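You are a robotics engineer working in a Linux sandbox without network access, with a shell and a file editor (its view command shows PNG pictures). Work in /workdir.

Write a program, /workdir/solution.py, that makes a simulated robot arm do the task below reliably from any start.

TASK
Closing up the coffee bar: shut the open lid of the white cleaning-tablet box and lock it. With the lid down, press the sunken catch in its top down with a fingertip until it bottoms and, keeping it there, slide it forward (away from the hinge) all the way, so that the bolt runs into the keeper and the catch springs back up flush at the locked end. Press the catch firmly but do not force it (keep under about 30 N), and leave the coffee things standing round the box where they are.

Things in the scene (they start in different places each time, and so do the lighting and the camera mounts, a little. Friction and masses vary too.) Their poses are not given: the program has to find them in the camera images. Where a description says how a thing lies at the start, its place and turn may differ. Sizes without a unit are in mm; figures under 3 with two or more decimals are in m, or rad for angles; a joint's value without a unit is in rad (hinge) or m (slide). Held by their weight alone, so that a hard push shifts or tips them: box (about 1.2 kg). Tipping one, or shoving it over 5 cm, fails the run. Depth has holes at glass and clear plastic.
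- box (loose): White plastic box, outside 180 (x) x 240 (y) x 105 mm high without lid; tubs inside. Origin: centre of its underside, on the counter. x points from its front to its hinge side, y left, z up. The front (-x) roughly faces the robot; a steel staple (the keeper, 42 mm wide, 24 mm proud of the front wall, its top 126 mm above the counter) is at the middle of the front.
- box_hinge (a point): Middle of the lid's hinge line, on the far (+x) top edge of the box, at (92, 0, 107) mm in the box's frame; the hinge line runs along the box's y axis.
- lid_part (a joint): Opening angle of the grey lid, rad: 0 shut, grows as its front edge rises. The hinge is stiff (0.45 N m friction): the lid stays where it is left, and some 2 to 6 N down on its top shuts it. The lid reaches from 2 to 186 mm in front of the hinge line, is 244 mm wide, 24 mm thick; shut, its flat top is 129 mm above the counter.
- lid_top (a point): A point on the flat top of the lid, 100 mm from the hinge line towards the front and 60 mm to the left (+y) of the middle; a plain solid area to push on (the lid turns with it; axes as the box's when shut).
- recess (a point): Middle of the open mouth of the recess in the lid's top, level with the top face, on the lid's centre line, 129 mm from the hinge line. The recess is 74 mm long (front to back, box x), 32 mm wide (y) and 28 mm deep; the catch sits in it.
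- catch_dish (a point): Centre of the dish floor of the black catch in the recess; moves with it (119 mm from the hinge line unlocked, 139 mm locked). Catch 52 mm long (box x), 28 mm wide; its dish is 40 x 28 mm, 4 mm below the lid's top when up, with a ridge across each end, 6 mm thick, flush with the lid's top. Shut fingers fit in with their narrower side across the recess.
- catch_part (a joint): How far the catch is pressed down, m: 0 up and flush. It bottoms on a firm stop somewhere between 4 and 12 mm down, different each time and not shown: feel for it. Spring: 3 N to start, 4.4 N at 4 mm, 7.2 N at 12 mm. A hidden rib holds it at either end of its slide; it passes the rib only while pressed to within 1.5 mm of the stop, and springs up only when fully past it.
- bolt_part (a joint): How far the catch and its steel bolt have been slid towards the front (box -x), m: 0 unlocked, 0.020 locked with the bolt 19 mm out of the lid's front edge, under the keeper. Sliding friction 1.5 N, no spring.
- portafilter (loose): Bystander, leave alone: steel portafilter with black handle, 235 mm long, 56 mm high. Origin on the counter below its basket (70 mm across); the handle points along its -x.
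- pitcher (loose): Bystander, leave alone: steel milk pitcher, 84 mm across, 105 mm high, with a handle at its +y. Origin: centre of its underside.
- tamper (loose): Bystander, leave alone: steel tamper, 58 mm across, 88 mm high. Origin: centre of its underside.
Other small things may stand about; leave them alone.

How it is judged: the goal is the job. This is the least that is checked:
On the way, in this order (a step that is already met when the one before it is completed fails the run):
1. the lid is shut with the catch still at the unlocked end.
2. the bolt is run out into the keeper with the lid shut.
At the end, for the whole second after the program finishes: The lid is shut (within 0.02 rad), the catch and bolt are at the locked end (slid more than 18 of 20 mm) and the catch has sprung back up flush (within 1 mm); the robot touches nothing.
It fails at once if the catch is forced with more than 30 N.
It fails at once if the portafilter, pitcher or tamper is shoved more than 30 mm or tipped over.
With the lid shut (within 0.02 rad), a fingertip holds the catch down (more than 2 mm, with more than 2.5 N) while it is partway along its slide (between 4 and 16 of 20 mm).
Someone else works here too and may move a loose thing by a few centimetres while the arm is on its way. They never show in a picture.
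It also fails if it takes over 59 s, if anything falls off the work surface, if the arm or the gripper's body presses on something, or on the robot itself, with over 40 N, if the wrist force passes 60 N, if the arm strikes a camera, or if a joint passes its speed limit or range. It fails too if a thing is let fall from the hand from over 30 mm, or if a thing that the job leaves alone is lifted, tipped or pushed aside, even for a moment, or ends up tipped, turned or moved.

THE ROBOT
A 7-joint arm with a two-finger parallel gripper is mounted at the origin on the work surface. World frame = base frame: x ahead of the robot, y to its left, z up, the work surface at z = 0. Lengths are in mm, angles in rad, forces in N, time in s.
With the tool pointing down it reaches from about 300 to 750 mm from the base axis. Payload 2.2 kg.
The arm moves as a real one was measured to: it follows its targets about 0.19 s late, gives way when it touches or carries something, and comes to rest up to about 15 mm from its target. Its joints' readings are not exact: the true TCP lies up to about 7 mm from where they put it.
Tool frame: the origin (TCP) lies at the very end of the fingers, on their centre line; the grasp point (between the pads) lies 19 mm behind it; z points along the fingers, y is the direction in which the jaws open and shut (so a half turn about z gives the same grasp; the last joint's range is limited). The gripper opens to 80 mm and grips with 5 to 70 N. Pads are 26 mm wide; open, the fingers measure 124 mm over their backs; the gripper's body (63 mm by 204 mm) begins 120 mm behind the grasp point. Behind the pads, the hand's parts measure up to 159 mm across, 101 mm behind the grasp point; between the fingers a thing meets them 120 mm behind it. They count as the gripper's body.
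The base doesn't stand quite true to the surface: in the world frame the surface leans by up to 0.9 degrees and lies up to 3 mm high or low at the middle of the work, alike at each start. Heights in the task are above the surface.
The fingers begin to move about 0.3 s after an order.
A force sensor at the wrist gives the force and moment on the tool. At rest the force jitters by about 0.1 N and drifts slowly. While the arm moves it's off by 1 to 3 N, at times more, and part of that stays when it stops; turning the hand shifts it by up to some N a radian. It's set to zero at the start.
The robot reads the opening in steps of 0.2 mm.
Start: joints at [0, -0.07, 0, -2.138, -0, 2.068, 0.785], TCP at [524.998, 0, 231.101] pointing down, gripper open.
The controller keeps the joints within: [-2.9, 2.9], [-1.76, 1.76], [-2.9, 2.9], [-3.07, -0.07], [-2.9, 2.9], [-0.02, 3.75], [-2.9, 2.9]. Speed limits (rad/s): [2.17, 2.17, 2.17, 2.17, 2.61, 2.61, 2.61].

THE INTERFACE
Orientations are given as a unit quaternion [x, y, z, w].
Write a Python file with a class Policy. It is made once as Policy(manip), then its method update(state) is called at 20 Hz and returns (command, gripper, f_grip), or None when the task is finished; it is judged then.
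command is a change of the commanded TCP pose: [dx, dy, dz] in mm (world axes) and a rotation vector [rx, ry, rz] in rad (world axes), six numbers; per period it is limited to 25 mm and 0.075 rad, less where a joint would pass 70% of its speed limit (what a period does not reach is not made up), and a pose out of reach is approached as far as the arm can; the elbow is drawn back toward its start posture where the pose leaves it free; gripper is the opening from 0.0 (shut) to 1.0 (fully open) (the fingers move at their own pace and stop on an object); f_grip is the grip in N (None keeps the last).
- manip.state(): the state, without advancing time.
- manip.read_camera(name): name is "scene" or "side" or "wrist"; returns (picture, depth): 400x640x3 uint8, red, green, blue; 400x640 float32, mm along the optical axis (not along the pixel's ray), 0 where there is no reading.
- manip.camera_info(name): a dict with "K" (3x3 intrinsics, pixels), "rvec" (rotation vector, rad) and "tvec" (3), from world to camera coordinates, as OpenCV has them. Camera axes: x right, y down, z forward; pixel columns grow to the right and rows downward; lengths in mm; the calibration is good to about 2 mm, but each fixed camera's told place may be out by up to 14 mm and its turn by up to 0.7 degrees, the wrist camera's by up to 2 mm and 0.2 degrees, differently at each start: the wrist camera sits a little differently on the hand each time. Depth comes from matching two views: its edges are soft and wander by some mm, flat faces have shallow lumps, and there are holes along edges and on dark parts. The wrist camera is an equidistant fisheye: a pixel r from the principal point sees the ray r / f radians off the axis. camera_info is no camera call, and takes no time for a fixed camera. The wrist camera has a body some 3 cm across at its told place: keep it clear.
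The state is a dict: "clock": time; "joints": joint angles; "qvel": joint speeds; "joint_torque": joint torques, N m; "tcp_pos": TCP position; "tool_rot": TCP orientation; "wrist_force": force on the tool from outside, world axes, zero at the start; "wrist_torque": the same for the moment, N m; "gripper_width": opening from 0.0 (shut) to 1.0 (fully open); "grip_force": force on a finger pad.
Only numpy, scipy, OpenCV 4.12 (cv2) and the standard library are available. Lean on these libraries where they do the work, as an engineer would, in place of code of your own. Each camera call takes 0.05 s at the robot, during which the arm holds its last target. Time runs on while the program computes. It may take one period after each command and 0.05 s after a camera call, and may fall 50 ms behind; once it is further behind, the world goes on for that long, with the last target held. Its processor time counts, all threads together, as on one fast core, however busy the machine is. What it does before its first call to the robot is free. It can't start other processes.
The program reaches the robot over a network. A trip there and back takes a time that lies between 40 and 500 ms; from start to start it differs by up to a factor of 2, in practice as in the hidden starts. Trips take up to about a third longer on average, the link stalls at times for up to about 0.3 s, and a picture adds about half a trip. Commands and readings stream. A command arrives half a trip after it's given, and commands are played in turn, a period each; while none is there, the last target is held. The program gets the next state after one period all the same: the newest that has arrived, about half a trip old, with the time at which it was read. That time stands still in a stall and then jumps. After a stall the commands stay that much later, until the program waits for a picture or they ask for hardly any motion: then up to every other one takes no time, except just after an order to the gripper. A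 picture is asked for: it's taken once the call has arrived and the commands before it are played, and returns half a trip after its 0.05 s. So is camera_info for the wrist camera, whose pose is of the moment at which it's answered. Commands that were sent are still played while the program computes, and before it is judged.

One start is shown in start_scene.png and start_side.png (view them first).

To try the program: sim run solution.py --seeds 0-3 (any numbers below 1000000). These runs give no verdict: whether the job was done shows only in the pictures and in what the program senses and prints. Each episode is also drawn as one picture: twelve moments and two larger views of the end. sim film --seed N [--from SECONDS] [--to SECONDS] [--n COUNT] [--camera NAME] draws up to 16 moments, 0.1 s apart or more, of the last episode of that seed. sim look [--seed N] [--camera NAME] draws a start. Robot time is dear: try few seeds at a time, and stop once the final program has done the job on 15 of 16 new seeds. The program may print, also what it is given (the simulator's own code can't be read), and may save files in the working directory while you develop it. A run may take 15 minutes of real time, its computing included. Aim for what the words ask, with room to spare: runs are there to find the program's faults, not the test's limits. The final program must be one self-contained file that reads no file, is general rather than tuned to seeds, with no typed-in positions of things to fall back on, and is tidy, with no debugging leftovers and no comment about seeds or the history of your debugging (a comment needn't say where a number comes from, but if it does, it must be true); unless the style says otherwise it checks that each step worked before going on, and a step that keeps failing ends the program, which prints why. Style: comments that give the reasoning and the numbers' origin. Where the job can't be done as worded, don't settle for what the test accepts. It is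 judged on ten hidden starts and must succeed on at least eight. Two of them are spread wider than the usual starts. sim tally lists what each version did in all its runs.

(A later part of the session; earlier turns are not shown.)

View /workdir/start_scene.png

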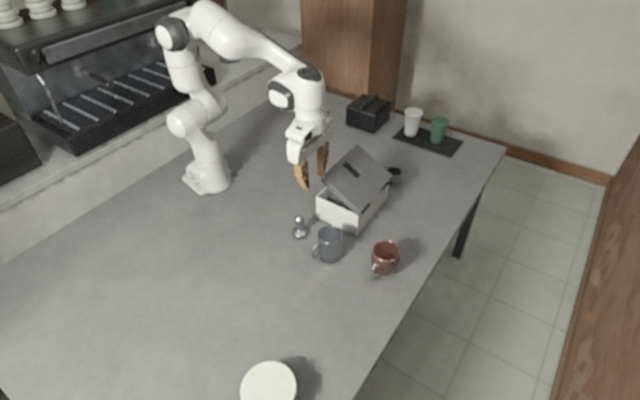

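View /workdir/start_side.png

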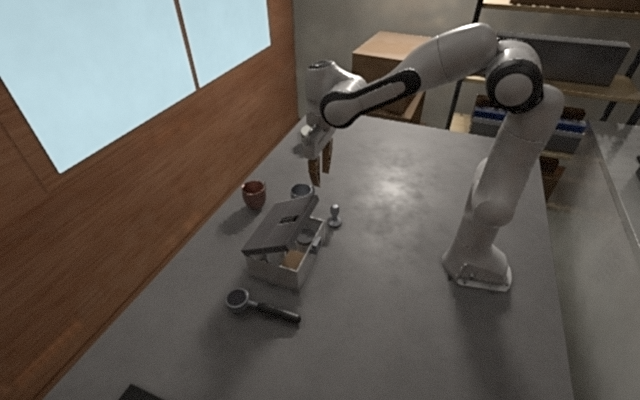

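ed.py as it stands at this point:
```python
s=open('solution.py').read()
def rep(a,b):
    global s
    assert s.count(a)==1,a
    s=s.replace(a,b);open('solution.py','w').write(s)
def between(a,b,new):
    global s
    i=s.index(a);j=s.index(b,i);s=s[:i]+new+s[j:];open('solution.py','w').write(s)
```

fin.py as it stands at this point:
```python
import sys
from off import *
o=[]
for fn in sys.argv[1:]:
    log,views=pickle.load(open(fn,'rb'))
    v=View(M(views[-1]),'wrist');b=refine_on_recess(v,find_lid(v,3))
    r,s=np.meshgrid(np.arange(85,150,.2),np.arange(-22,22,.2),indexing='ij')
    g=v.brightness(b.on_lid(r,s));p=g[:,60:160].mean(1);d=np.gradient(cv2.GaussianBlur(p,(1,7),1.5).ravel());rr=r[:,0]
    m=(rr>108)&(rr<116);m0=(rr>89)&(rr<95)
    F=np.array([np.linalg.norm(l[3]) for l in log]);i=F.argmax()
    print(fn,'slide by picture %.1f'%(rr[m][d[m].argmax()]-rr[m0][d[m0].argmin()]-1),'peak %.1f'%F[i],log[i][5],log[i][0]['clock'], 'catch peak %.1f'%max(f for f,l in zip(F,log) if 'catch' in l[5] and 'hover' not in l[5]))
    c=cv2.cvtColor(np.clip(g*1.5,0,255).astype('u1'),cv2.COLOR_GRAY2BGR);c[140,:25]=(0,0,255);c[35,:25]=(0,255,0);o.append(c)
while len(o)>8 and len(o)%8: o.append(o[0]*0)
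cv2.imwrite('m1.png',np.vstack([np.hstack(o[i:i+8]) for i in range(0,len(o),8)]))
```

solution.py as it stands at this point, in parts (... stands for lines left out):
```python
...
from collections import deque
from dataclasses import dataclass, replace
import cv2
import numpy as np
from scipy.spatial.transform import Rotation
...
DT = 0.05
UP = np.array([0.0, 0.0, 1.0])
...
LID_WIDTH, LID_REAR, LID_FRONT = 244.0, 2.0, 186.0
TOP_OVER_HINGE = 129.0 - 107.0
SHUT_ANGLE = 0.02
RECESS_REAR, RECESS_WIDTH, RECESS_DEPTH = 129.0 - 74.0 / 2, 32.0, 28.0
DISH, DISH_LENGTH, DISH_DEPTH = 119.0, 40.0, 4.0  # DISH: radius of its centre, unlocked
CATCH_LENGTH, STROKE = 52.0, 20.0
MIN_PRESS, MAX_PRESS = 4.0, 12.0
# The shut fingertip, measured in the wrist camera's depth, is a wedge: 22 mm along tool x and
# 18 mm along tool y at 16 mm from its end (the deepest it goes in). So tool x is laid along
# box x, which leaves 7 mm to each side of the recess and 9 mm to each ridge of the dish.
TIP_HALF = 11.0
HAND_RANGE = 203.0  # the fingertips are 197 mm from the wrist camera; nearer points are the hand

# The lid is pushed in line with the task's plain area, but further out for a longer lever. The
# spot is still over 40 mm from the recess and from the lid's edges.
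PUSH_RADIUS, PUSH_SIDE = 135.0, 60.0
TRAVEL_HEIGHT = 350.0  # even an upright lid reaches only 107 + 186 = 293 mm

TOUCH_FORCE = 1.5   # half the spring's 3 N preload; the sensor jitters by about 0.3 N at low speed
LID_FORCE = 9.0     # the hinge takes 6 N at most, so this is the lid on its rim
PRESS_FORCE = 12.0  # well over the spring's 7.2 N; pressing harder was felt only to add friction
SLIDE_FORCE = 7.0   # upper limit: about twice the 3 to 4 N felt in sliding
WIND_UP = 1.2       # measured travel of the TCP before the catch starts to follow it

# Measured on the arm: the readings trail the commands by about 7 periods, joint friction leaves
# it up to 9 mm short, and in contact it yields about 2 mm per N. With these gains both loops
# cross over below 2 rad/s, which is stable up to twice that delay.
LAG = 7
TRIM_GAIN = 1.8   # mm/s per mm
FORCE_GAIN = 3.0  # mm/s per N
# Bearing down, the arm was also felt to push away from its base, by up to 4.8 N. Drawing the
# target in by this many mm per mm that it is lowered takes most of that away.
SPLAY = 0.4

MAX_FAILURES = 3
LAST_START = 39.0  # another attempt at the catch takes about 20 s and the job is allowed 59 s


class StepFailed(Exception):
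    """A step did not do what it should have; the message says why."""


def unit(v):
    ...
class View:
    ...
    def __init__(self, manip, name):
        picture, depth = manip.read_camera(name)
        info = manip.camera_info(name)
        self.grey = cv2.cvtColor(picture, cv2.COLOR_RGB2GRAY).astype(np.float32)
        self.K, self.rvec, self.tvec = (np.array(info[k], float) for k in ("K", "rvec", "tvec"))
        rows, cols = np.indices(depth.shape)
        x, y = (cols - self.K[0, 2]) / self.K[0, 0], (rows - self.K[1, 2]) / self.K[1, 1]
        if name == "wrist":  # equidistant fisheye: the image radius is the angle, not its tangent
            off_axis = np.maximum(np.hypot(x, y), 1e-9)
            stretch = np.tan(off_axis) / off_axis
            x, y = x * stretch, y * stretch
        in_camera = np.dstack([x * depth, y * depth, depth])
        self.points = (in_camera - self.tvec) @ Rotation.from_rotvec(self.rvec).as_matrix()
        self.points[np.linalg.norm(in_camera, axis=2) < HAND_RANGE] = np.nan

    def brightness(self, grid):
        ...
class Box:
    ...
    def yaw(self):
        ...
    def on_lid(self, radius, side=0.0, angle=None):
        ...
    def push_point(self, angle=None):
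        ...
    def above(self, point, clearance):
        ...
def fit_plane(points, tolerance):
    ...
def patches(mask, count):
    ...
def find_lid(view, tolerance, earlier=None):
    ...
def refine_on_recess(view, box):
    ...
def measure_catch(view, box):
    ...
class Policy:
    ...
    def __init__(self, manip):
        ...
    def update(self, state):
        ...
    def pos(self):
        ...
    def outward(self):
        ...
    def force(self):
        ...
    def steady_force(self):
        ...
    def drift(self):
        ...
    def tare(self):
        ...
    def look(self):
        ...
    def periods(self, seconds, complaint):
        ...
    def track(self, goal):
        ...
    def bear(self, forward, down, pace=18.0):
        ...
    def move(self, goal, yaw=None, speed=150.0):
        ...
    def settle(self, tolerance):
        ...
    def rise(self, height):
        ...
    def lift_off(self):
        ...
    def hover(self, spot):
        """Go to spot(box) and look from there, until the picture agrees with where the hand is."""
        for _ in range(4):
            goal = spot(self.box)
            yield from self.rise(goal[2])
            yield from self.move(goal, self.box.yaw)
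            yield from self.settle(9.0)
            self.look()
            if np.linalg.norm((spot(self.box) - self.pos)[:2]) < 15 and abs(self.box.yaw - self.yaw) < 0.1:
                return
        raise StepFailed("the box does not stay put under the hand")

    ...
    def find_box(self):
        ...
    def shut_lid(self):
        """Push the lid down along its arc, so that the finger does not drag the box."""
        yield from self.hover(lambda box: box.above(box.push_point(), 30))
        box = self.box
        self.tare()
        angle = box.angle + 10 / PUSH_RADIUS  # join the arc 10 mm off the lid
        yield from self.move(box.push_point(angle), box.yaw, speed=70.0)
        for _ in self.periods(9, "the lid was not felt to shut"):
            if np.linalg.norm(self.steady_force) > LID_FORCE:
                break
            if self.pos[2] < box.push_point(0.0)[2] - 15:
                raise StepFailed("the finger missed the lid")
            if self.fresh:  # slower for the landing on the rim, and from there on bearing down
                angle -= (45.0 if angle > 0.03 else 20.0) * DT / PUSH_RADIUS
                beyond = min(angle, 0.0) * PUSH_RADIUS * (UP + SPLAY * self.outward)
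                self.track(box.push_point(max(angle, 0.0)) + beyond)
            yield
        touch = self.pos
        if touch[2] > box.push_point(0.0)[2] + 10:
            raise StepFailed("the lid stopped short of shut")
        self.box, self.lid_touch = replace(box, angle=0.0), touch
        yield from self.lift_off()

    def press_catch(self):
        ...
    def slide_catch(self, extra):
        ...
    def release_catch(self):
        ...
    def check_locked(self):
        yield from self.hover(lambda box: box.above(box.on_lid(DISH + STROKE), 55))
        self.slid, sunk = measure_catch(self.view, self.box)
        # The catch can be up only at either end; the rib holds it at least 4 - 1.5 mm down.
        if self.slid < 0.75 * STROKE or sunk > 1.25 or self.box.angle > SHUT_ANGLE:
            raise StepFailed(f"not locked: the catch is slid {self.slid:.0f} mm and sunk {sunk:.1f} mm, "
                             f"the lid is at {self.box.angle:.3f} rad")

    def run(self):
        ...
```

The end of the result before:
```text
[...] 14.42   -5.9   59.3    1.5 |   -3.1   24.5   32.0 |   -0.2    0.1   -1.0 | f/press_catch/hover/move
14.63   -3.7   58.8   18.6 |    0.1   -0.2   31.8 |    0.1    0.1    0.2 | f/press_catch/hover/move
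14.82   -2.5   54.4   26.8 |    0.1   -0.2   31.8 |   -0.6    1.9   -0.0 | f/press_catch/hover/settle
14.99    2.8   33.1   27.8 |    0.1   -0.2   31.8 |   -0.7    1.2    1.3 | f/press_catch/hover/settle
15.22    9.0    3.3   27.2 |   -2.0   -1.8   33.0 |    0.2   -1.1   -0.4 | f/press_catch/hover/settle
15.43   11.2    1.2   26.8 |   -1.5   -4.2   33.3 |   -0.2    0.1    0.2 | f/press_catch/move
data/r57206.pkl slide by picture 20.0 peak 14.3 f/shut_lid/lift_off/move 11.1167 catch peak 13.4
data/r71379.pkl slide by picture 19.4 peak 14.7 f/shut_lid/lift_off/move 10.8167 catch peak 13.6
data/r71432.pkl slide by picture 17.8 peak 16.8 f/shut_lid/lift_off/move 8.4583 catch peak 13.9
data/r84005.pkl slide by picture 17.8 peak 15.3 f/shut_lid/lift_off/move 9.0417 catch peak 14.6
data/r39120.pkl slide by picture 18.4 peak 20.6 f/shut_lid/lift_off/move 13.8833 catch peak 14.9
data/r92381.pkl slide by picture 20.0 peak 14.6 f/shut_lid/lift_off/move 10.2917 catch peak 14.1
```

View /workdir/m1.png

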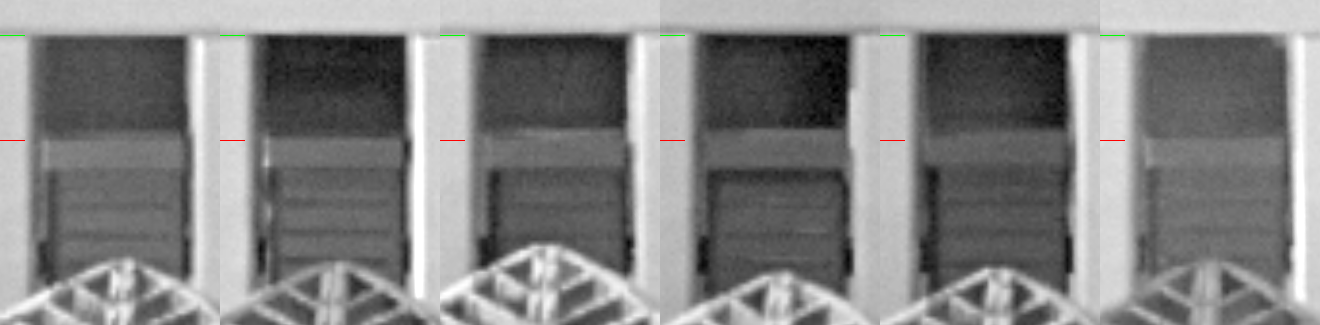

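```bash
cd /workdir; python3 - <<'E'
from ed import *
rep('''            if self.fresh:  # slower for the landing on the rim, and from there on bearing down
                angle -= (45.0 if angle > 0.03 else 20.0) * DT / PUSH_RADIUS
''','''            if self.fresh:  # slower for the landing on the rim, and slower still as the force builds
                speed = 45.0 if angle > 0.03 else np.interp(self.force[2], [2.0, LID_FORCE], [18.0, 5.0])
                angle -= speed * DT / PUSH_RADIUS
''')
rep("self.settle(9.0)","self.settle(12.0)")
rep("[:2]) < 15 and","[:2]) < 18 and")
f=open('fin.py').read().replace("m=(rr>108)&(rr<116)","m=(rr>115)&(rr<122)").replace("rr[m][d[m].argmax()]-rr[m0][d[m0].argmin()]-1","rr[m][d[m].argmin()]-rr[m0][d[m0].argmin()]-7");open('fin.py','w').write(f)
E
python3 fin.py data/r{57206,71379,71432,84005,39120,92381}.pkl | cut -c1-40
inj(){ cat solution.py hooks.py > dev.py; cat >> dev.py <<E
cnt=[0]
def hv(s,spot):
    yield from Base.hover(s,spot); cnt[0]+=1
    if cnt[0]==$1: s.box=replace(s.box,hinge=s.box.hinge+np.array($2)@s.box.axes); print('INJECT')
Policy.hover=hv
E
sim run dev.py --seeds $3; }
inj 2 "[0,30,0]" 10; inj 2 "[-30,0,0]" 11; inj 1 "[-40,-20,0]" 12
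cat solution.py hooks.py > dev.py; cat >> dev.py <<'E'
_sl=Policy.slide_catch
def sl(s,extra): yield from _sl(s,extra=extra or -10.)
Policy.slide_catch=sl
E
sim run dev.py --seeds 13
```

```text
data/r57206.pkl slide by picture 19.4 pe
data/r71379.pkl slide by picture 19.2 pe
data/r71432.pkl slide by picture 19.4 pe
data/r84005.pkl slide by picture 19.8 pe
data/r39120.pkl slide by picture 19.0 pe
data/r92381.pkl slide by picture 19.6 pe
seed 10: ran (37.81 s, 0.07 s of it while the program computed)
  peaks (forces smoothed over 0.04 s; joint_speed as a share of its limit): {'wrist_N': 14.08, 'joint_speed': 0.38}
  printed:
      coarse dish [ 586.34 -106.07  132.06] -0.501 0.743
      ref [ 0.  -0.5]  [3.8] dish [ 580.95 -120.78  129.12] yaw -0.495 ang 0.731 err [ 0.09 -4.74 -3.77]
      [9.9] shut_lid [-14.06  57.62  -0.78] F [-3.4  -1.12  8.01] 
      ref [ 1.5 -0.5]  [12.8] dish [ 582.32 -121.76  128.18] yaw -0.491 ang 0.001 err [-2.39  2.4   1.81]
    INJECT
    Step failed: the finger came down beside the dish.
      coarse dish [ 590.41 -107.82  130.47] -0.487 0.017
      ref [ 1.  -0.5]  [23.0] dish [ 582.21 -121.25  128.25] yaw -0.500 ang 0.000 err [-0.34  1.56 -0.96]
      [27.4] press_catch [  0.27  -0.44 -10.24] F [-2.14 -0.54 12.19] 
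      [31.1] slide_catch [-20.66  -0.17 -10.19] F [ 4.14  0.07 11.76] 
      [34.9] release_catch [-19.35  -0.04   0.84] F [ 0.25 -0.27 -0.12] 
      ref [ 1. -1.]  [36.0] dish [ 581.86 -121.55  128.36] yaw -0.501 ang 0.000 err [ 6.54 -1.4  -2.9 ]
      n 452  n 452  [36.0] check_locked [-13.23   1.97  51.83] F [-0.12 -0.    0.16] (20.0, -0.44)
    The lid is shut and locked, and the catch is up.
    data/r75234.pkl
seed 10 drawn, picture: /workdir/pics/film_19_10.png
1 run
seed 11: ran (51.98 s, 0.09 s of it while the program computed)
  peaks (forces smoothed over 0.04 s; joint_speed as a share of its limit): {'wrist_N': 15.15, 'joint_speed': 0.38}
  printed:
      coarse dish [420.81   7.18 122.56] -0.304 0.560
      ref [ 0.84 -0.5 ]  [3.5] dish [436.96  17.69 130.55] yaw -0.318 ang 0.565 err [-0.3  -5.43 -1.84]
      ref [ 0.42 -0.5 ]  [5.4] dish [439.29  17.69 131.37] yaw -0.320 ang 0.565 err [-4.25 -4.97 -2.8 ]
      [10.4] shut_lid [-9.09 58.06 -0.4 ] F [-0.    0.01 -0.44] 
      ref [ 1. -1.]  [11.5] dish [434.89  16.16 131.26] yaw -0.310 ang 0.001 err [ 7.97  2.77 -4.33]
    INJECT
      [18.0] press_catch [ -0.98  -0.53 -13.39] F [-1.77 -0.61 13.45] 
      [26.0] slide_catch [ -1.54  -0.26 -13.02] F [ 7.02 -0.14 11.94] 
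      [29.6] release_catch [-1.23 -0.62 -1.65] F [-0.14 -0.21  0.63] 
      ref [ 1.5 -0.5]  [31.0] dish [435.69  16.18 131.21] yaw -0.316 ang 0.001 err [ 7.5  -1.2  -3.26]
      ref [ 1.  -0.5]  [32.4] dish [439.47  15.36 130.89] yaw -0.312 ang 0.001 err [-6.14  3.14 -1.93]
      n 745Step failed: not locked: the catch is slid 0 mm and sunk -0.3 mm, the lid is at 0.001 rad.
      coarse dish [424.78   6.52 120.56] -0.285 0.020
      ref [ 1.  -0.5]  [37.4] dish [437.32  15.04 129.73] yaw -0.314 ang 0.001 err [-1.75  5.43  0.38]
      [42.1] press_catch [ -0.54   0.3  -16.77] F [-1.84 -0.39 12.38] 
      [45.4] slide_catch [-21.43   0.44 -16.64] F [ 3.96  0.4  11.55] 
      [49.1] release_catch [-21.01   0.23   0.01] F [-0.2   0.13 -0.3 ] 
      ref [ 0.5 -1.5]  [50.1] dish [436.39  15.53 130.03] yaw -0.313 ang 0.001 err [-0.13  0.63 -3.11]
      n 652  n 652  [50.1] check_locked [-19.15  -0.    51.61] F [-0.13  0.12 -0.08] (19.0, -0.36)
    The lid is shut and locked, and the catch is up.
    data/r16681.pkl
seed 11 drawn, picture: /workdir/pics/film_20_11.png
1 run
seed 12: ran (29.15 s, 0.17 s of it while the program computed)
  peaks (forces smoothed over 0.04 s; joint_speed as a share of its limit): {'wrist_N': 13.73, 'joint_speed': 0.22}
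  printed:
      coarse dish [407.85 225.61 117.09] 0.138 0.627
      ref [ 0.79 -0.5 ]  [5.1] dish [406.23 235.61 132.45] yaw 0.163 ang 0.657 err [ 0.85 -2.63 -2.41]
    INJECT
      [10.4] shut_lid [-7.52 59.37 -0.7 ] F [-0.09  0.03 -0.86] 
      ref [0.5 0. ]  [11.6] dish [404.29 234.83 133.58] yaw 0.167 ang 0.000 err [ 5.6   5.72 -4.  ]
      ref [ 1.  -0.5]  [13.9] dish [406.79 235.07 132.05] yaw 0.163 ang -0.000 err [0.56 1.51 0.26]
      [18.3] press_catch [  0.36   0.11 -12.77] F [-1.92 -0.28 11.96] 
      [22.6] slide_catch [-20.57   0.26 -12.68] F [ 4.18  0.07 11.43] 
      [26.3] release_catch [-19.82   0.33  -1.06] F [-0.15 -0.11  0.47] 
      ref [ 0.5 -1. ]  [27.4] dish [406.11 234.82 132.27] yaw 0.166 ang -0.000 err [ 3.95  2.84 -3.19]
      n 460  n 460  [27.4] check_locked [-14.74   2.31  51.39] F [ 0.05  0.01 -0.15] (19.0, -0.4)
    The lid is shut and locked, and the catch is up.
    data/r42997.pkl
seed 12 drawn, picture: /workdir/pics/film_21_12.png
1 run
seed 13: ran (39.94 s, 0.18 s of it while the program computed)
  peaks (forces smoothed over 0.04 s; joint_speed as a share of its limit): {'wrist_N': 15.35, 'joint_speed': 0.23}
  printed:
      coarse dish [487.66 111.87 120.2 ] 0.009 0.523
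      ref [ 0.43 -0.5 ]  [4.2] dish [496.11 109.05 131.73] yaw 0.038 ang 0.533 err [ 0.58 -2.7  -2.83]
      [9.1] shut_lid [-8.79 58.75 -1.95] F [-2.16 -1.01  5.16] 
      ref [ 1.  -0.5]  [10.2] dish [495.   109.35 131.6 ] yaw 0.053 ang 0.000 err [ 7.93 -0.42 -3.93]
      [15.5] press_catch [  0.44   0.22 -18.85] F [-0.54  0.06 11.36] 
      [18.0] slide_catch [-11.13   0.47 -18.91] F [ 2.74 -0.04 12.23] 
      [20.9] release_catch [-14.16   0.98  -2.07] F [-0.2   0.02  0.25] 
      ref [ 0.5 -0.5]  [22.0] dish [495.65 108.58 130.98] yaw 0.047 ang 0.000 err [ 7.46  2.33 -2.3 ]
      n 469Step failed: not locked: the catch is slid 15 mm and sunk 9.2 mm, the lid is at 0.000 rad.
      coarse dish [489.6  115.13 119.33] 0.061 0.000
      ref [ 0.5 -1. ]  [27.2] dish [495.85 108.47 131.24] yaw 0.049 ang 0.000 err [-1.69  2.27  0.04]
      [32.2] press_catch [-14.17  -0.57 -18.53] F [-2.48 -0.17 13.24] 
      [34.1] slide_catch [-21.62  -0.33 -18.44] F [ 3.5   0.21 11.49] 
      [37.0] release_catch [-21.34  -0.53  -1.85] F [-0.3   0.27 -0.25] 
      ref [ 1.  -0.5]  [38.1] dish [496.24 108.55 131.26] yaw 0.049 ang -0.000 err [ 3.68  1.15 -3.15]
      n 484  n 484  [38.1] check_locked [-16.44   0.56  51.61] F [-0.01  0.37 -0.15] (20.0, -0.3)
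    The lid is shut and locked, and the catch is up.
    data/r17664.pkl
seed 13 drawn, picture: /workdir/pics/film_22_13.png
1 run
```

```bash
cd /workdir; python3 - <<'E'
from ed import *
rep("(np.array(info[k], float) for k","(np.array(info[k], float) for k")
rep("""# it up to 9 mm short, and in contact it yields about 2 mm per N. With these gains both loops
# cross over below 2 rad/s, which is stable up to twice that delay.""","""# it some 10 mm short, and in contact it yields about 2 mm per N. With these gains both loops
# cross over near 2 rad/s, which leaves room for about twice that delay.""")
rep("LAST_START = 39.0  # another attempt at the catch takes about 20 s","LAST_START = 39.0  # another attempt at the catch takes up to 20 s")
rep('''    # The catch can be up''' if False else "# spot is still over 40 mm","# spot is still over 40 mm")
E
sed -n '15,65p;205,500p' solution.py; awk 'length>120' solution.py
```

```text
from scipy.spatial.transform import Rotation

cv2.setNumThreads(1)  # processor time is counted over all threads

DT = 0.05
UP = np.array([0.0, 0.0, 1.0])

# The box, from the task's description.
LID_WIDTH, LID_REAR, LID_FRONT = 244.0, 2.0, 186.0
TOP_OVER_HINGE = 129.0 - 107.0
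SHUT_ANGLE = 0.02
RECESS_REAR, RECESS_WIDTH, RECESS_DEPTH = 129.0 - 74.0 / 2, 32.0, 28.0
DISH, DISH_LENGTH, DISH_DEPTH = 119.0, 40.0, 4.0  # DISH: radius of its centre, unlocked
CATCH_LENGTH, STROKE = 52.0, 20.0
MIN_PRESS, MAX_PRESS = 4.0, 12.0

# The shut fingertip, measured in the wrist camera's depth, is a wedge: 22 mm along tool x and
# 18 mm along tool y at 16 mm from its end (the deepest it goes in). So tool x is laid along
# box x, which leaves 7 mm to each side of the recess and 9 mm to each ridge of the dish.
TIP_HALF = 11.0
HAND_RANGE = 203.0  # the fingertips are 197 mm from the wrist camera; nearer points are the hand

# The lid is pushed in line with the task's plain area, but further out for a longer lever. The
# spot is still over 40 mm from the recess and from the lid's edges.
PUSH_RADIUS, PUSH_SIDE = 135.0, 60.0
TRAVEL_HEIGHT = 350.0  # even an upright lid reaches only 107 + 186 = 293 mm

TOUCH_FORCE = 1.5   # half the spring's 3 N preload; the sensor jitters by about 0.3 N at low speed
LID_FORCE = 9.0     # the hinge takes 6 N at most, so this is the lid on its rim
PRESS_FORCE = 12.0  # well over the spring's 7.2 N; pressing harder was felt only to add friction
SLIDE_FORCE = 7.0   # upper limit: about twice the 3 to 4 N felt in sliding
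WIND_UP = 1.2       # measured travel of the TCP before the catch starts to follow it

# Measured on the arm: the readings trail the commands by about 7 periods, joint friction leaves
# it some 10 mm short, and in contact it yields about 2 mm per N. With these gains both loops
# cross over near 2 rad/s, which leaves room for about twice that delay.
LAG = 7
TRIM_GAIN = 1.8   # mm/s per mm
FORCE_GAIN = 3.0  # mm/s per N
# Bearing down, the arm was also felt to push away from its base, by up to 4.8 N. Drawing the
# target in by this many mm per mm that it is lowered takes most of that away.
SPLAY = 0.4

MAX_FAILURES = 3
LAST_START = 39.0  # another attempt at the catch takes up to 20 s and the job is allowed 59 s


class StepFailed(Exception):
    """A step did not do what it should have; the message says why."""


    seen = box.on_lid(RECESS_REAR + row * step - search, col * step - search)
    return replace(box, hinge=box.hinge + seen - box.on_lid(RECESS_REAR))


def measure_catch(view, box):
    """How far the catch in the shut lid is slid and sunk, from the depth along its centre line."""
    x, y, z = ((view.points.reshape(-1, 3) - box.on_lid(DISH)) @ box.axes.T).T
    strip = (np.abs(y) < 9) & (x < CATCH_LENGTH / 2) & (x > -CATCH_LENGTH / 2 - STROKE)
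    forward, depth = -x[strip], -z[strip]
    slides = np.arange(STROKE + 1)
    from_centre = np.abs(forward - slides[:, None])
    profiles = np.select([from_centre < DISH_LENGTH / 2, from_centre < CATCH_LENGTH / 2],
                         [DISH_DEPTH, 0.0], RECESS_DEPTH)
    best = np.abs(depth - profiles).sum(1).argmin()
    floor = depth[from_centre[best] < DISH_LENGTH / 2 - 4]  # clear of the ridges' soft edges
    if len(floor) < 20:
        raise StepFailed("the catch gives too few depth readings")
    return slides[best], np.median(floor) - DISH_DEPTH


# ------------------------------------------------------------------------------------ policy

class Policy:
    """The job is a generator, run(), that yields once a period after setting goal, trim and yaw."""

    def __init__(self, manip):
        self.manip = manip
        self.state = manip.state()
        self.fresh = True              # False while the link stalls and the state is a repeat
        self.goal = self.pos           # where the TCP should be
        self.trim = np.zeros(3)        # added to the goal to overcome joint friction
        self.sent = self.pos           # the target commanded so far
        self.yaw = self.sent_yaw = 0.0  # the tool starts pointing down with its x along world x
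        self.opening = 1.0
        self.past_goals = deque([self.goal] * LAG, maxlen=LAG)
        self.places = deque([self.pos], maxlen=5)
        self.forces = deque([self.state["wrist_force"]], maxlen=5)
        self.force_zero = np.zeros(3)
        self.view = self.box = None    # the latest wrist picture and estimate
        self.lid_touch = None          # the TCP's reading when it bore on the shut lid
        self.slid = 0.0                # how far the catch was last seen or felt to be slid
        self.script = self.run()

    def update(self, state):
        self.fresh = state["clock"] > self.state["clock"]
        self.state = state
        if self.fresh:
            self.places.append(self.pos)
            self.forces.append(state["wrist_force"])
        try:
            next(self.script)
        except StopIteration:
            return None
        target = self.goal + self.trim
        command = [*(target - self.sent), 0.0, 0.0, self.yaw - self.sent_yaw]
        self.sent, self.sent_yaw = target, self.yaw
        self.past_goals.append(self.goal)
        return command, self.opening, 40.0  # a firm grip makes the two fingers one stiff tip

    # ---- sensing

    @property
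    def pos(self):
        return np.array(self.state["tcp_pos"], float)

    @property
    def outward(self):
        """The level direction from the robot's base to the TCP."""
        return unit(self.pos * [1, 1, 0])

    @property
    def force(self):
        return self.state["wrist_force"] - self.force_zero

    @property
    def steady_force(self):
        """The force without the spike of an impact, for deciding that a move has ended."""
        return np.median(self.forces, axis=0) - self.force_zero

    @property
    def drift(self):
        """How far the TCP moved over the last five readings (0.2 s)."""
        return np.linalg.norm(self.places[-1] - self.places[0])

    def tare(self):
        self.force_zero = np.mean(self.forces, axis=0)

    def look(self):
        self.view = View(self.manip, "wrist")
        self.box = refine_on_recess(self.view, find_lid(self.view, 3.0, self.box))

    # ---- moving

    def periods(self, seconds, complaint):
        """Count out the periods allowed for a step, which fails if it uses them all."""
        yield from range(round(seconds / DT))
        raise StepFailed(complaint)

    def track(self, goal):
        """Set the goal of a slow move and integrate the arm's error into the trim."""
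        if self.fresh:
            error = self.past_goals[0] - self.pos
            travel = goal - self.past_goals[0]
            if np.linalg.norm(travel) > 0.1:  # along the path an error is only lag, or contact
                error -= unit(travel) * (error @ unit(travel))
            self.trim = np.clip(self.trim + TRIM_GAIN * DT * np.clip(error, -8, 8), -20, 20)
        self.goal = goal

    def bear(self, forward, down, pace=18.0):
        """Shift the goal, at up to pace mm/s, towards pushing with these forces and none sideways."""
        if self.fresh:
            excess = self.box.axes @ self.force - [forward, 0.0, down]
            step = np.clip(FORCE_GAIN * excess, -pace, pace) @ self.box.axes * DT
            self.goal = self.goal + step + SPLAY * step[2] * self.outward

    def move(self, goal, yaw=None, speed=150.0):
        """A straight move with a smooth start and stop, at this mean speed and up to 0.6 rad/s."""
        start, start_yaw, start_trim = self.goal, self.yaw, self.trim
        turn = 0.0 if yaw is None else yaw - start_yaw
        count = int(max(np.linalg.norm(goal - start) / speed, abs(turn) / 0.6, 0.3) / DT) + 1
        for share in (1 - np.cos(np.linspace(0, np.pi, count + 1)[1:])) / 2:
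            self.goal, self.yaw = start + share * (goal - start), start_yaw + share * turn
            self.trim = (1 - share) * start_trim  # it suited the friction of the last direction only
            yield

    def settle(self, tolerance):
        """Let the arm catch up, then trim until it rests within tolerance along the tool's axes."""
        for _ in range(LAG + 2):
            yield
        for _ in self.periods(4, "the arm does not come to rest at its goal"):
            error = Rotation.from_rotvec(-self.yaw * UP).apply(self.goal - self.pos)
            if self.drift < 0.8 and np.all(np.abs(error) < tolerance):
                return
            self.track(self.goal)
            yield

    def rise(self, height):
        if height > self.goal[2] + 5:
            yield from self.move(np.r_[self.goal[:2], height])

    def lift_off(self):
        """Go up from where the TCP really is, which takes off any sideways load on the way."""
        yield from self.move(self.pos + 35 * UP, speed=90.0)

    def hover(self, spot):
        """Go to spot(box) and look from there, until the picture agrees with where the hand is."""
        for _ in range(4):
            goal = spot(self.box)
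            yield from self.rise(goal[2])
            yield from self.move(goal, self.box.yaw)
            yield from self.settle(12.0)
            self.look()
            if np.linalg.norm((spot(self.box) - self.pos)[:2]) < 18 and abs(self.box.yaw - self.yaw) < 0.1:
                return
        raise StepFailed("the box does not stay put under the hand")

    # ---- the steps of the job

    def find_box(self):
        """Find the box with a fixed camera and bring the hand over it."""
        yield from self.rise(TRAVEL_HEIGHT)
        yield from self.settle(15.0)
        self.opening = 0.0  # only now: at the start the open lid may be right beside the fingers
        try:
            self.box = find_lid(View(self.manip, "scene"), 6.0, self.box)
        except StepFailed:
            self.box = find_lid(View(self.manip, "side"), 6.0, self.box)
        yield from self.move(np.r_[self.box.push_point()[:2], TRAVEL_HEIGHT], self.box.yaw)

    def shut_lid(self):
        """Push the lid down along its arc, so that the finger does not drag the box."""
        yield from self.hover(lambda box: box.above(box.push_point(), 30))
        box = self.box
        self.tare()
        angle = box.angle + 10 / PUSH_RADIUS  # join the arc 10 mm off the lid
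        yield from self.move(box.push_point(angle), box.yaw, speed=70.0)
        for _ in self.periods(9, "the lid was not felt to shut"):
            if np.linalg.norm(self.steady_force) > LID_FORCE:
                break
            if self.pos[2] < box.push_point(0.0)[2] - 15:
                raise StepFailed("the finger missed the lid")
            if self.fresh:  # slower for the landing on the rim, and slower still as the force builds
                speed = 45.0 if angle > 0.03 else np.interp(self.force[2], [2.0, LID_FORCE], [18.0, 5.0])
                angle -= speed * DT / PUSH_RADIUS
                beyond = min(angle, 0.0) * PUSH_RADIUS * (UP + SPLAY * self.outward)
                self.track(box.push_point(max(angle, 0.0)) + beyond)
            yield
        touch = self.pos
        if touch[2] > box.push_point(0.0)[2] + 10:
            raise StepFailed("the lid stopped short of shut")
        self.box, self.lid_touch = replace(box, angle=0.0), touch
        yield from self.lift_off()

    def press_catch(self):
        """Check that the lid is shut, put the fingertip in the dish and press it on to its stop."""
        yield from self.hover(lambda box: box.above(box.on_lid(DISH + self.slid), 32))
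        if self.box.angle > SHUT_ANGLE:
            self.lid_touch = None
            raise StepFailed(f"the lid is still {self.box.angle:.2f} rad open")
        up = self.box.axes[2]
        yield from self.move(self.box.on_lid(DISH + self.slid) + 6 * up, self.box.yaw, speed=45.0)
        yield from self.settle([4.5, 2.0, 6.0])  # well inside the 9 and 7 mm of room
        self.tare()
        for _ in self.periods(5, "the catch was not felt"):
            if self.steady_force @ up > TOUCH_FORCE:
                break
            if (self.lid_touch - self.pos) @ up > DISH_DEPTH + MAX_PRESS + 5:
                raise StepFailed("the finger missed the catch")
            if self.fresh:
                self.track(self.goal - 12.0 * DT * up)
            yield
        for _ in self.periods(5, "the catch did not bottom"):
            # More than the spring can give, yet no more travel: this is the stop.
            if self.steady_force @ up > PRESS_FORCE - 2 and self.drift < 0.5:
                break
            self.bear(0.0, PRESS_FORCE)
            yield
        # Measured from where the lid was felt, so that the camera's error in height drops out.
        if (self.lid_touch - self.pos) @ up < DISH_DEPTH + MIN_PRESS / 2:
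            raise StepFailed("the finger came down beside the dish")

    def slide_catch(self, extra):
        """Hold the catch on its stop and draw it forward to its end.

        The box can slip on the counter at 5 N, little more than the catch takes, so force does
        not mark the end. Travel does: the finger stops on a stall near the full stroke, or at
        most a little (plus extra) beyond it.
        """
        back = self.box.axes[0]
        unlocked_end = self.pos + (self.slid - WIND_UP) * back
        for _ in range(round(8 / DT)):  # if the catch jams, check_locked() will say so
            travel = (unlocked_end - self.pos) @ back
            self.slid = np.clip(travel, 0.0, STROKE)
            left_to_go = STROKE + extra - travel
            if left_to_go < -0.3 or (left_to_go < extra + 1.0 and self.drift < 0.2):
                return
            # Creep at the last: the arm runs on for 0.35 s after the end is felt.
            self.bear(SLIDE_FORCE, PRESS_FORCE, pace=18.0 if left_to_go > 8 else 4.0)
            yield

    def release_catch(self):
        """Let the catch rise under the finger, without drawing it back or skating on it."""
        back, _, up = self.box.axes
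        # The bolt has no spring, so the forward push can be taken off first.
        for _ in range(round(1.5 / DT)):
            if self.force @ back < SLIDE_FORCE / 2:
                break
            self.bear(0.0, PRESS_FORCE)
            yield
        for _ in self.periods(5, "the finger did not come out of the recess"):
            if (self.pos - self.lid_touch) @ up > 0:
                return
            # Asking for a pull gives a steady rise. A slight lean keeps the catch at its end.
            self.bear(0.25 * self.force @ up, -PRESS_FORCE)
            yield

    def check_locked(self):
        yield from self.hover(lambda box: box.above(box.on_lid(DISH + STROKE), 55))
        self.slid, sunk = measure_catch(self.view, self.box)
        # The catch can be up only at either end; the rib holds it at least 4 - 1.5 mm down.
        if self.slid < 0.75 * STROKE or sunk > 1.25 or self.box.angle > SHUT_ANGLE:
            raise StepFailed(f"not locked: the catch is slid {self.slid:.0f} mm and sunk {sunk:.1f} mm, "
                             f"the lid is at {self.box.angle:.3f} rad")

    def run(self):
        for failures in range(MAX_FAILURES):
            try:
                yield from self.find_box()
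                if self.lid_touch is None:
                    yield from self.shut_lid()
                yield from self.press_catch()
                yield from self.slide_catch(extra=4.0 * failures)  # in case the fingertip slipped
                yield from self.release_catch()
                yield from self.check_locked()
                print("The lid is shut and locked, and the catch is up.")
                return
            except StepFailed as failure:
                print(f"Step failed: {failure}.")
            yield from self.lift_off()
            if self.state["clock"] > LAST_START:
                print("Giving up: no time is left for another attempt.")
                return
        print(f"Giving up after {MAX_FAILURES} failed attempts.")
```

```bash
cd /workdir; python3 - <<'E'
from ed import *
between("    def check_locked(","    def run(",'''    def check_locked(self):
        """Look from clear above the box: the lid must be shut, the catch forward and up."""
        yield from self.hover(lambda box: box.above(box.on_lid(DISH + STROKE), 55))
        self.slid, sunk = measure_catch(self.view, self.box)
        seen = f"lid at {self.box.angle:.3f} rad, catch slid {self.slid:.0f} mm and sunk {sunk:.1f} mm"
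        # The catch can be up only at either end; the rib holds it at least 4 - 1.5 mm down.
        if self.slid < 0.75 * STROKE or sunk > 1.0 or self.box.angle > SHUT_ANGLE:
            raise StepFailed(f"not locked ({seen})")
        print(f"Shut and locked ({seen}).")

''')
rep('''                print("The lid is shut and locked, and the catch is up.")\n''','')
E
sim run solution.py --seeds 1000-1007
```

```text
seed 1000: ran (27.47 s, 0.11 s of it while the program computed)
  peaks (forces smoothed over 0.04 s; joint_speed as a share of its limit): {'wrist_N': 13.51, 'joint_speed': 0.27}
  printed:
    Shut and locked (lid at 0.000 rad, catch slid 20 mm and sunk -0.5 mm).
seed 1001: ran (26.91 s, 0.12 s of it while the program computed)
  peaks (forces smoothed over 0.04 s; joint_speed as a share of its limit): {'wrist_N': 13.88, 'joint_speed': 0.25}
  printed:
    Shut and locked (lid at 0.000 rad, catch slid 20 mm and sunk -0.6 mm).
seed 1002: ran (29.93 s, 0.1 s of it while the program computed)
  peaks (forces smoothed over 0.04 s; joint_speed as a share of its limit): {'wrist_N': 12.79, 'joint_speed': 0.38}
  printed:
    Shut and locked (lid at -0.000 rad, catch slid 20 mm and sunk -0.3 mm).
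seed 1003: ran (26.29 s, 0.11 s of it while the program computed)
  peaks (forces smoothed over 0.04 s; joint_speed as a share of its limit): {'wrist_N': 13.57, 'joint_speed': 0.28}
  printed:
    Shut and locked (lid at 0.000 rad, catch slid 19 mm and sunk -0.5 mm).
seed 1004: ran (27.79 s)
  peaks (forces smoothed over 0.04 s; joint_speed as a share of its limit): {'wrist_N': 14.68, 'joint_speed': 0.21}
  printed:
    Shut and locked (lid at 0.000 rad, catch slid 20 mm and sunk -0.3 mm).
seed 1005: ran (28.85 s, 0.05 s of it while the program computed)
  peaks (forces smoothed over 0.04 s; joint_speed as a share of its limit): {'wrist_N': 16.86, 'joint_speed': 0.22}
  printed:
    Shut and locked (lid at -0.000 rad, catch slid 19 mm and sunk -0.4 mm).
seed 1006: ran (29.22 s, 0.1 s of it while the program computed)
  peaks (forces smoothed over 0.04 s; joint_speed as a share of its limit): {'wrist_N': 12.7, 'joint_speed': 0.33}
  printed:
    Shut and locked (lid at 0.000 rad, catch slid 20 mm and sunk -0.3 mm).
seed 1007: ran (26.28 s, 0.07 s of it while the program computed)
  peaks (forces smoothed over 0.04 s; joint_speed as a share of its limit): {'wrist_N': 13.34, 'joint_speed': 0.22}
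  printed:
    Shut and locked (lid at -0.000 rad, catch slid 20 mm and sunk -0.5 mm).
seed 1000 drawn, picture: /workdir/pics/film_30_1000.png
seed 1001 drawn, picture: /workdir/pics/film_30_1001.png
seed 1002 drawn, picture: /workdir/pics/film_30_1002.png
seed 1003 drawn, picture: /workdir/pics/film_30_1003.png
seed 1004 drawn, picture: /workdir/pics/film_30_1004.png
seed 1005 drawn, picture: /workdir/pics/film_30_1005.png
seed 1006 drawn, picture: /workdir/pics/film_30_1006.png
seed 1007 drawn, picture: /workdir/pics/film_30_1007.png
8 run
```

```bash
cd /workdir; sim run solution.py --seeds 1008-1015 | grep -v drawn; python3 - <<'E'
import cv2,glob,numpy as np
t=[]
for s in range(1000,1016):
    im=cv2.imread(glob.glob(f'pics/film_*_{s}.png')[0])
    a=np.vstack([cv2.resize(im[y+45:y+185,x+70:x+260],(240,175),interpolation=cv2.INTER_CUBIC) for y,x in[(0,0),(450,900)]])
    t.append(np.hstack([a,im[675:1025,100:500]]))
for k in range(2):
    u=t[8*k:8*k+8]+[t[0]*0]
    cv2.imwrite(f'm{k}.png',np.vstack([np.hstack(u[i:i+3]) for i in(0,3,6)]))
E
sim tally | tail -25
```

View /workdir/m0.png

View /workdir/m1.png

```text
seed 1008: ran (28.07 s, 0.11 s of it while the program computed)
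  peaks (forces smoothed over 0.04 s; joint_speed as a share of its limit): {'wrist_N': 14.1, 'joint_speed': 0.33}
  printed:
    Shut and locked (lid at 0.001 rad, catch slid 20 mm and sunk -0.4 mm).
seed 1009: ran (26.72 s, 0.12 s of it while the program computed)
  peaks (forces smoothed over 0.04 s; joint_speed as a share of its limit): {'wrist_N': 12.8, 'joint_speed': 0.21}
  printed:
    Shut and locked (lid at 0.001 rad, catch slid 20 mm and sunk -0.5 mm).
seed 1010: ran (26.82 s, 0.06 s of it while the program computed)
  peaks (forces smoothed over 0.04 s; joint_speed as a share of its limit): {'wrist_N': 13.18, 'joint_speed': 0.4}
  printed:
    Shut and locked (lid at 0.000 rad, catch slid 19 mm and sunk -0.3 mm).
seed 1011: ran (25.92 s, 0.12 s of it while the program computed)
  peaks (forces smoothed over 0.04 s; joint_speed as a share of its limit): {'wrist_N': 13.46, 'joint_speed': 0.34}
  printed:
    Shut and locked (lid at 0.001 rad, catch slid 20 mm and sunk -0.4 mm).
seed 1012: ran (25.27 s, 0.07 s of it while the program computed)
  peaks (forces smoothed over 0.04 s; joint_speed as a share of its limit): {'wrist_N': 12.82, 'joint_speed': 0.41}
  printed:
    Shut and locked (lid at 0.001 rad, catch slid 19 mm and sunk -0.3 mm).
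seed 1013: ran (27.27 s, 0.06 s of it while the program computed)
  peaks (forces smoothed over 0.04 s; joint_speed as a share of its limit): {'wrist_N': 12.68, 'joint_speed': 0.36}
  printed:
    Shut and locked (lid at 0.000 rad, catch slid 19 mm and sunk -0.2 mm).
seed 1014: ran (27.28 s, 0.06 s of it while the program computed)
  peaks (forces smoothed over 0.04 s; joint_speed as a share of its limit): {'wrist_N': 13.09, 'joint_speed': 0.23}
  printed:
    Shut and locked (lid at 0.001 rad, catch slid 20 mm and sunk -0.5 mm).
seed 1015: ran (25.34 s, 0.12 s of it while the program computed)
  peaks (forces smoothed over 0.04 s; joint_speed as a share of its limit): {'wrist_N': 14.92, 'joint_speed': 0.24}
  printed:
    Shut and locked (lid at 0.000 rad, catch slid 20 mm and sunk -0.5 mm).
8 run
version 1, collect.py: 4 runs, on seeds 0-3; peak wrist force 1 N, highest fall 0 mm, largest shift of a thing to be left alone 0 mm
version 2, ident.py: 1 runs, on seeds 1; peak wrist force 1 N, highest fall 0 mm, largest shift of a thing to be left alone 0 mm
version 3, dev.py: 1 runs, on seeds 1; peak wrist force 16 N, highest fall 0 mm, largest shift of a thing to be left alone 0 mm
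version 4, dev.py: 4 runs, on seeds 0-3; peak wrist force 18 N, highest fall 0 mm, largest shift of a thing to be left alone 0 mm
version 5, dev.py: 1 runs, on seeds 3; peak wrist force 14 N, highest fall 0 mm, largest shift of a thing to be left alone 0 mm
version 6, dev.py: 1 runs, on seeds 3; peak wrist force 20 N, highest fall 0 mm, largest shift of a thing to be left alone 0 mm
version 7, dev.py: 6 runs, on seeds 4-9; peak wrist force 20 N, highest fall 0 mm, largest shift of a thing to be left alone 0 mm
version 8, dev.py: 1 runs, on seeds 10; peak wrist force 14 N, highest fall 0 mm, largest shift of a thing to be left alone 0 mm
version 9, dev.py: 1 runs, on seeds 11; peak wrist force 15 N, highest fall 0 mm, largest shift of a thing to be left alone 0 mm
version 10, dev.py: 1 runs, on seeds 12; peak wrist force 14 N, highest fall 0 mm, largest shift of a thing to be left alone 0 mm
version 11, dev.py: 1 runs, on seeds 13; peak wrist force 15 N, highest fall 0 mm, largest shift of a thing to be left alone 0 mm
version 12, solution.py as it stands: 16 runs, on seeds 1000-1015; peak wrist force 17 N, highest fall 0 mm, largest shift of a thing to be left alone 0 mm
```

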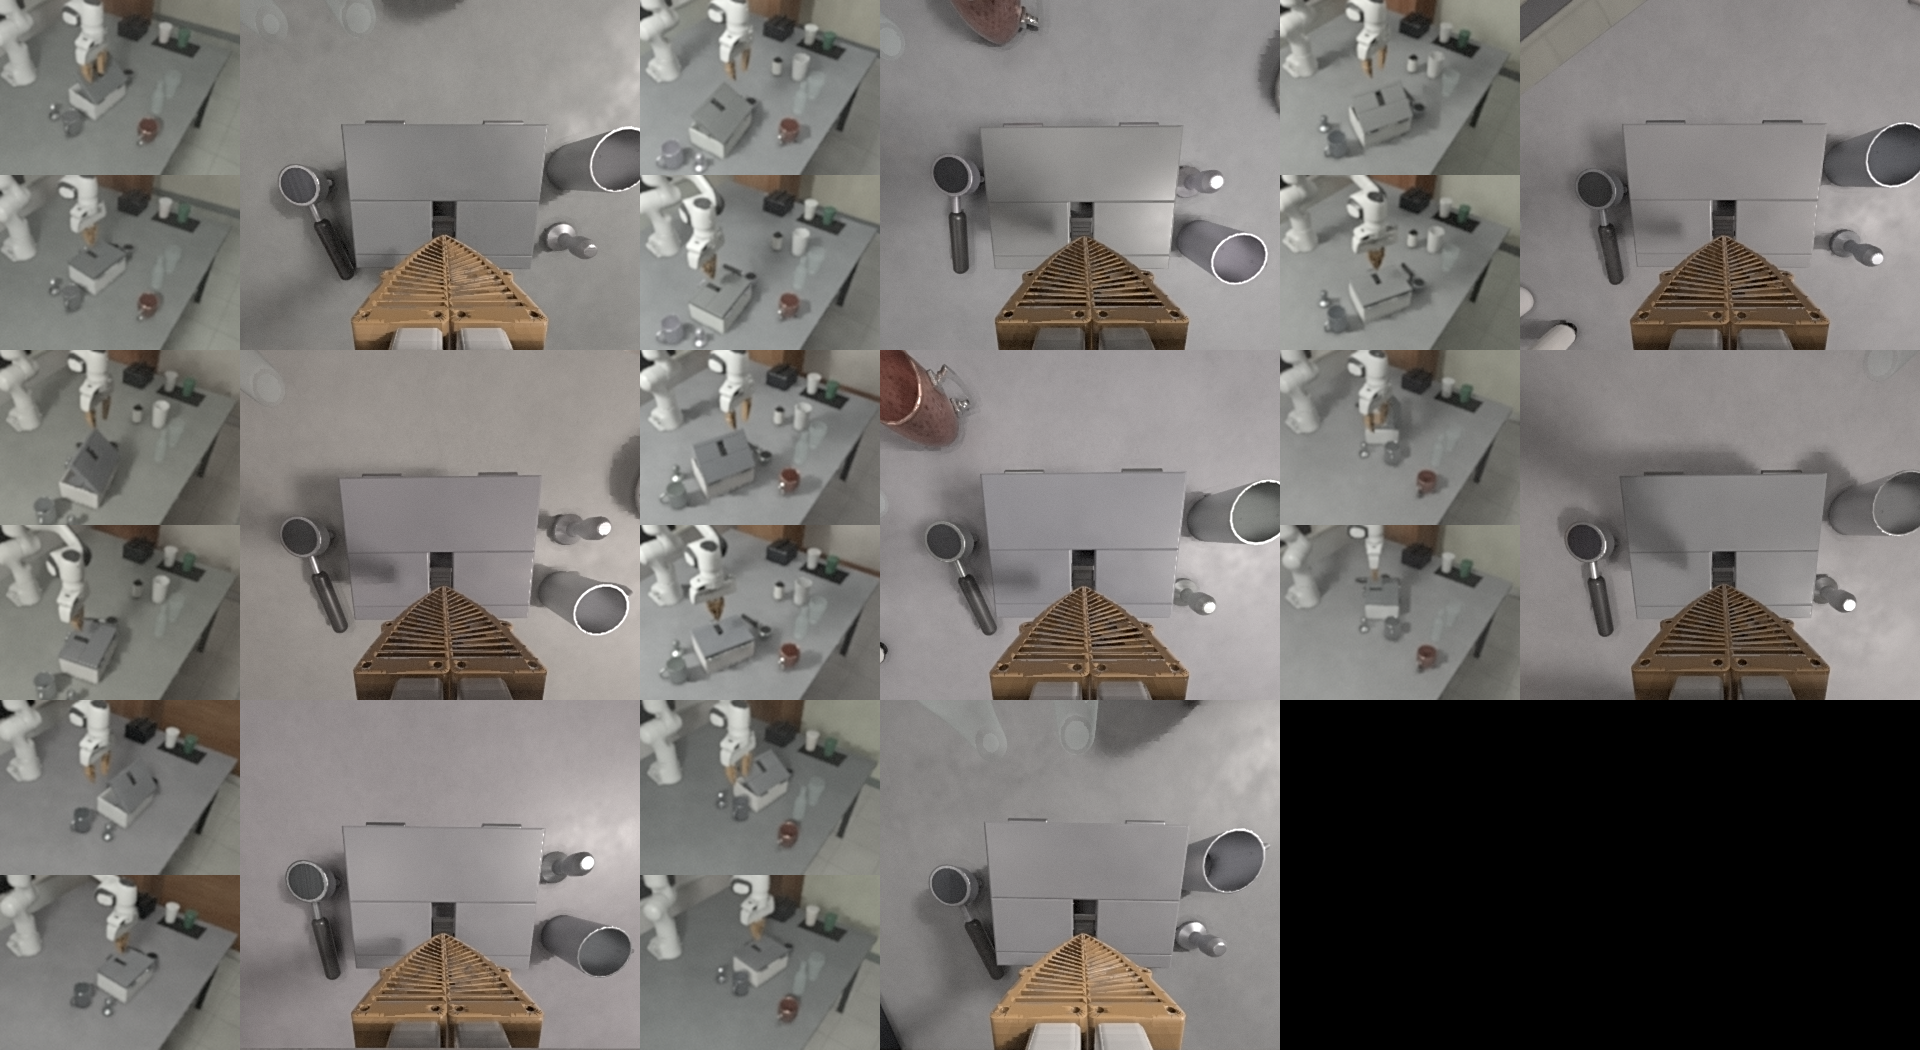

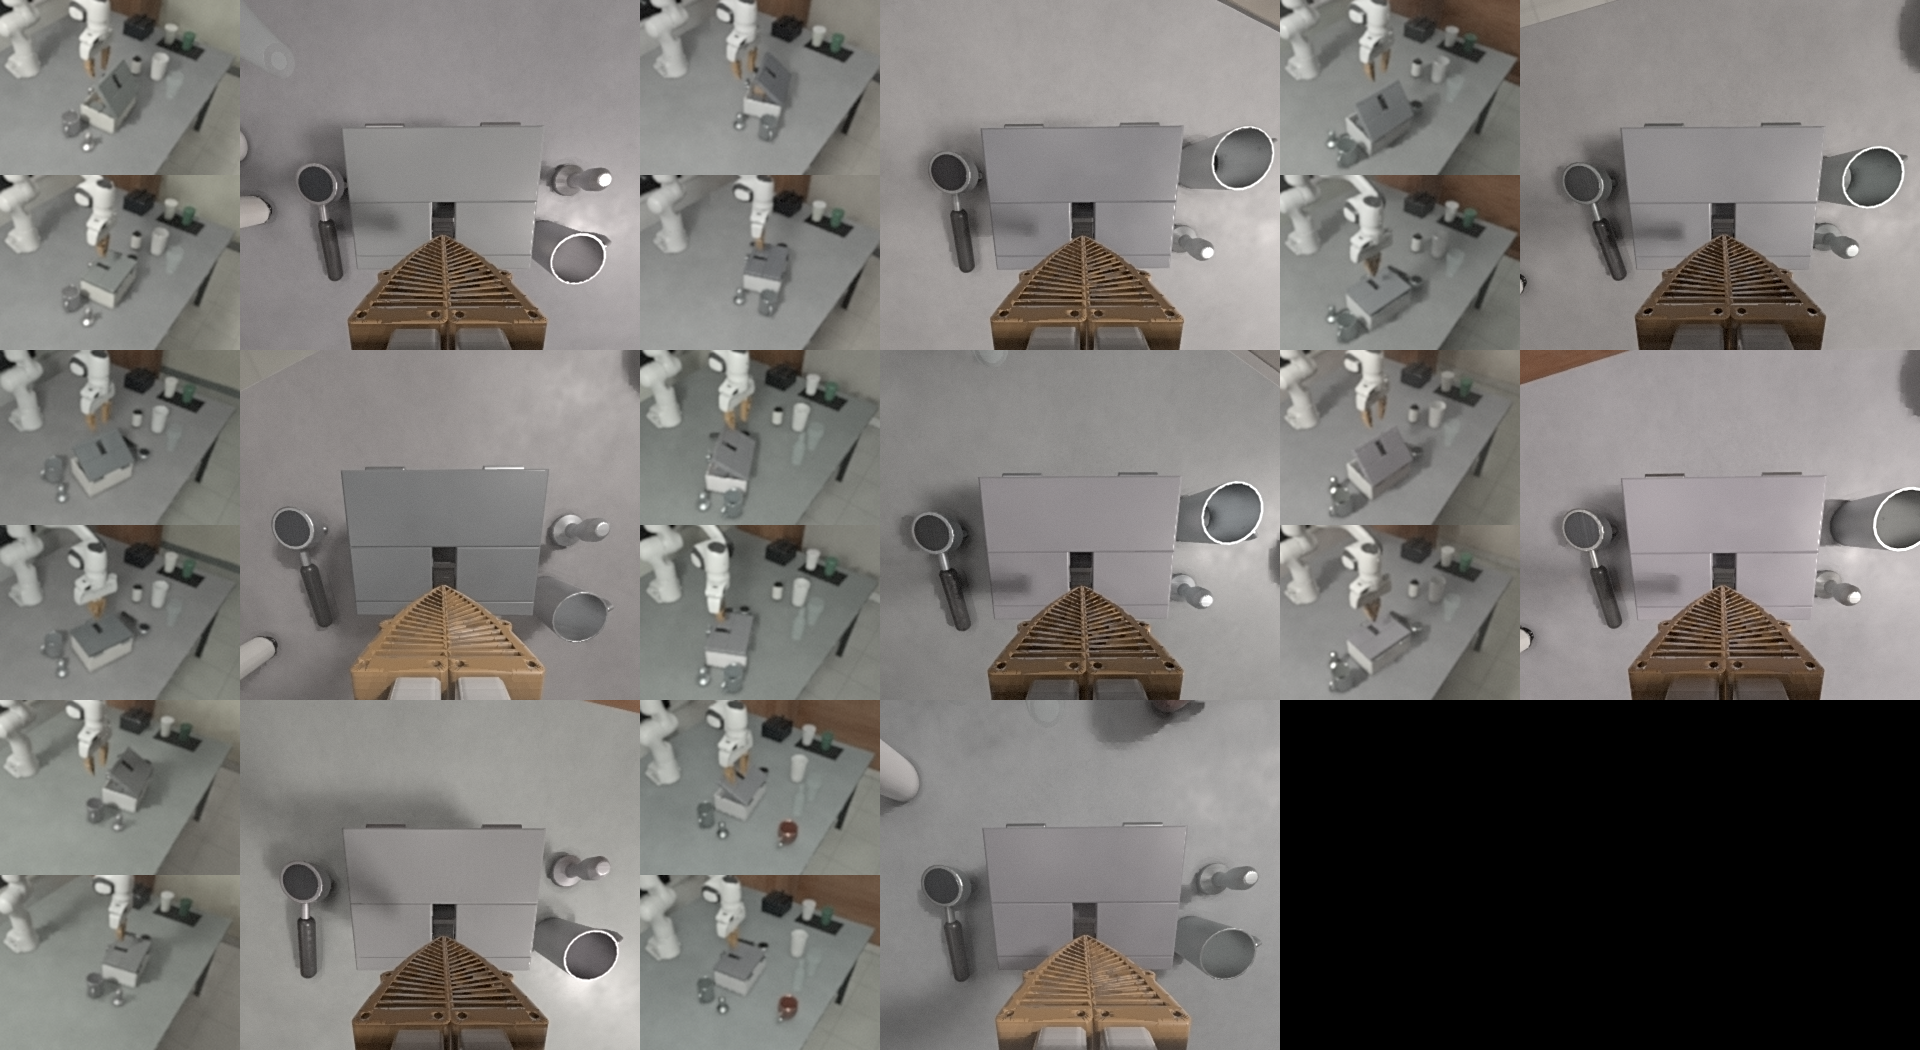

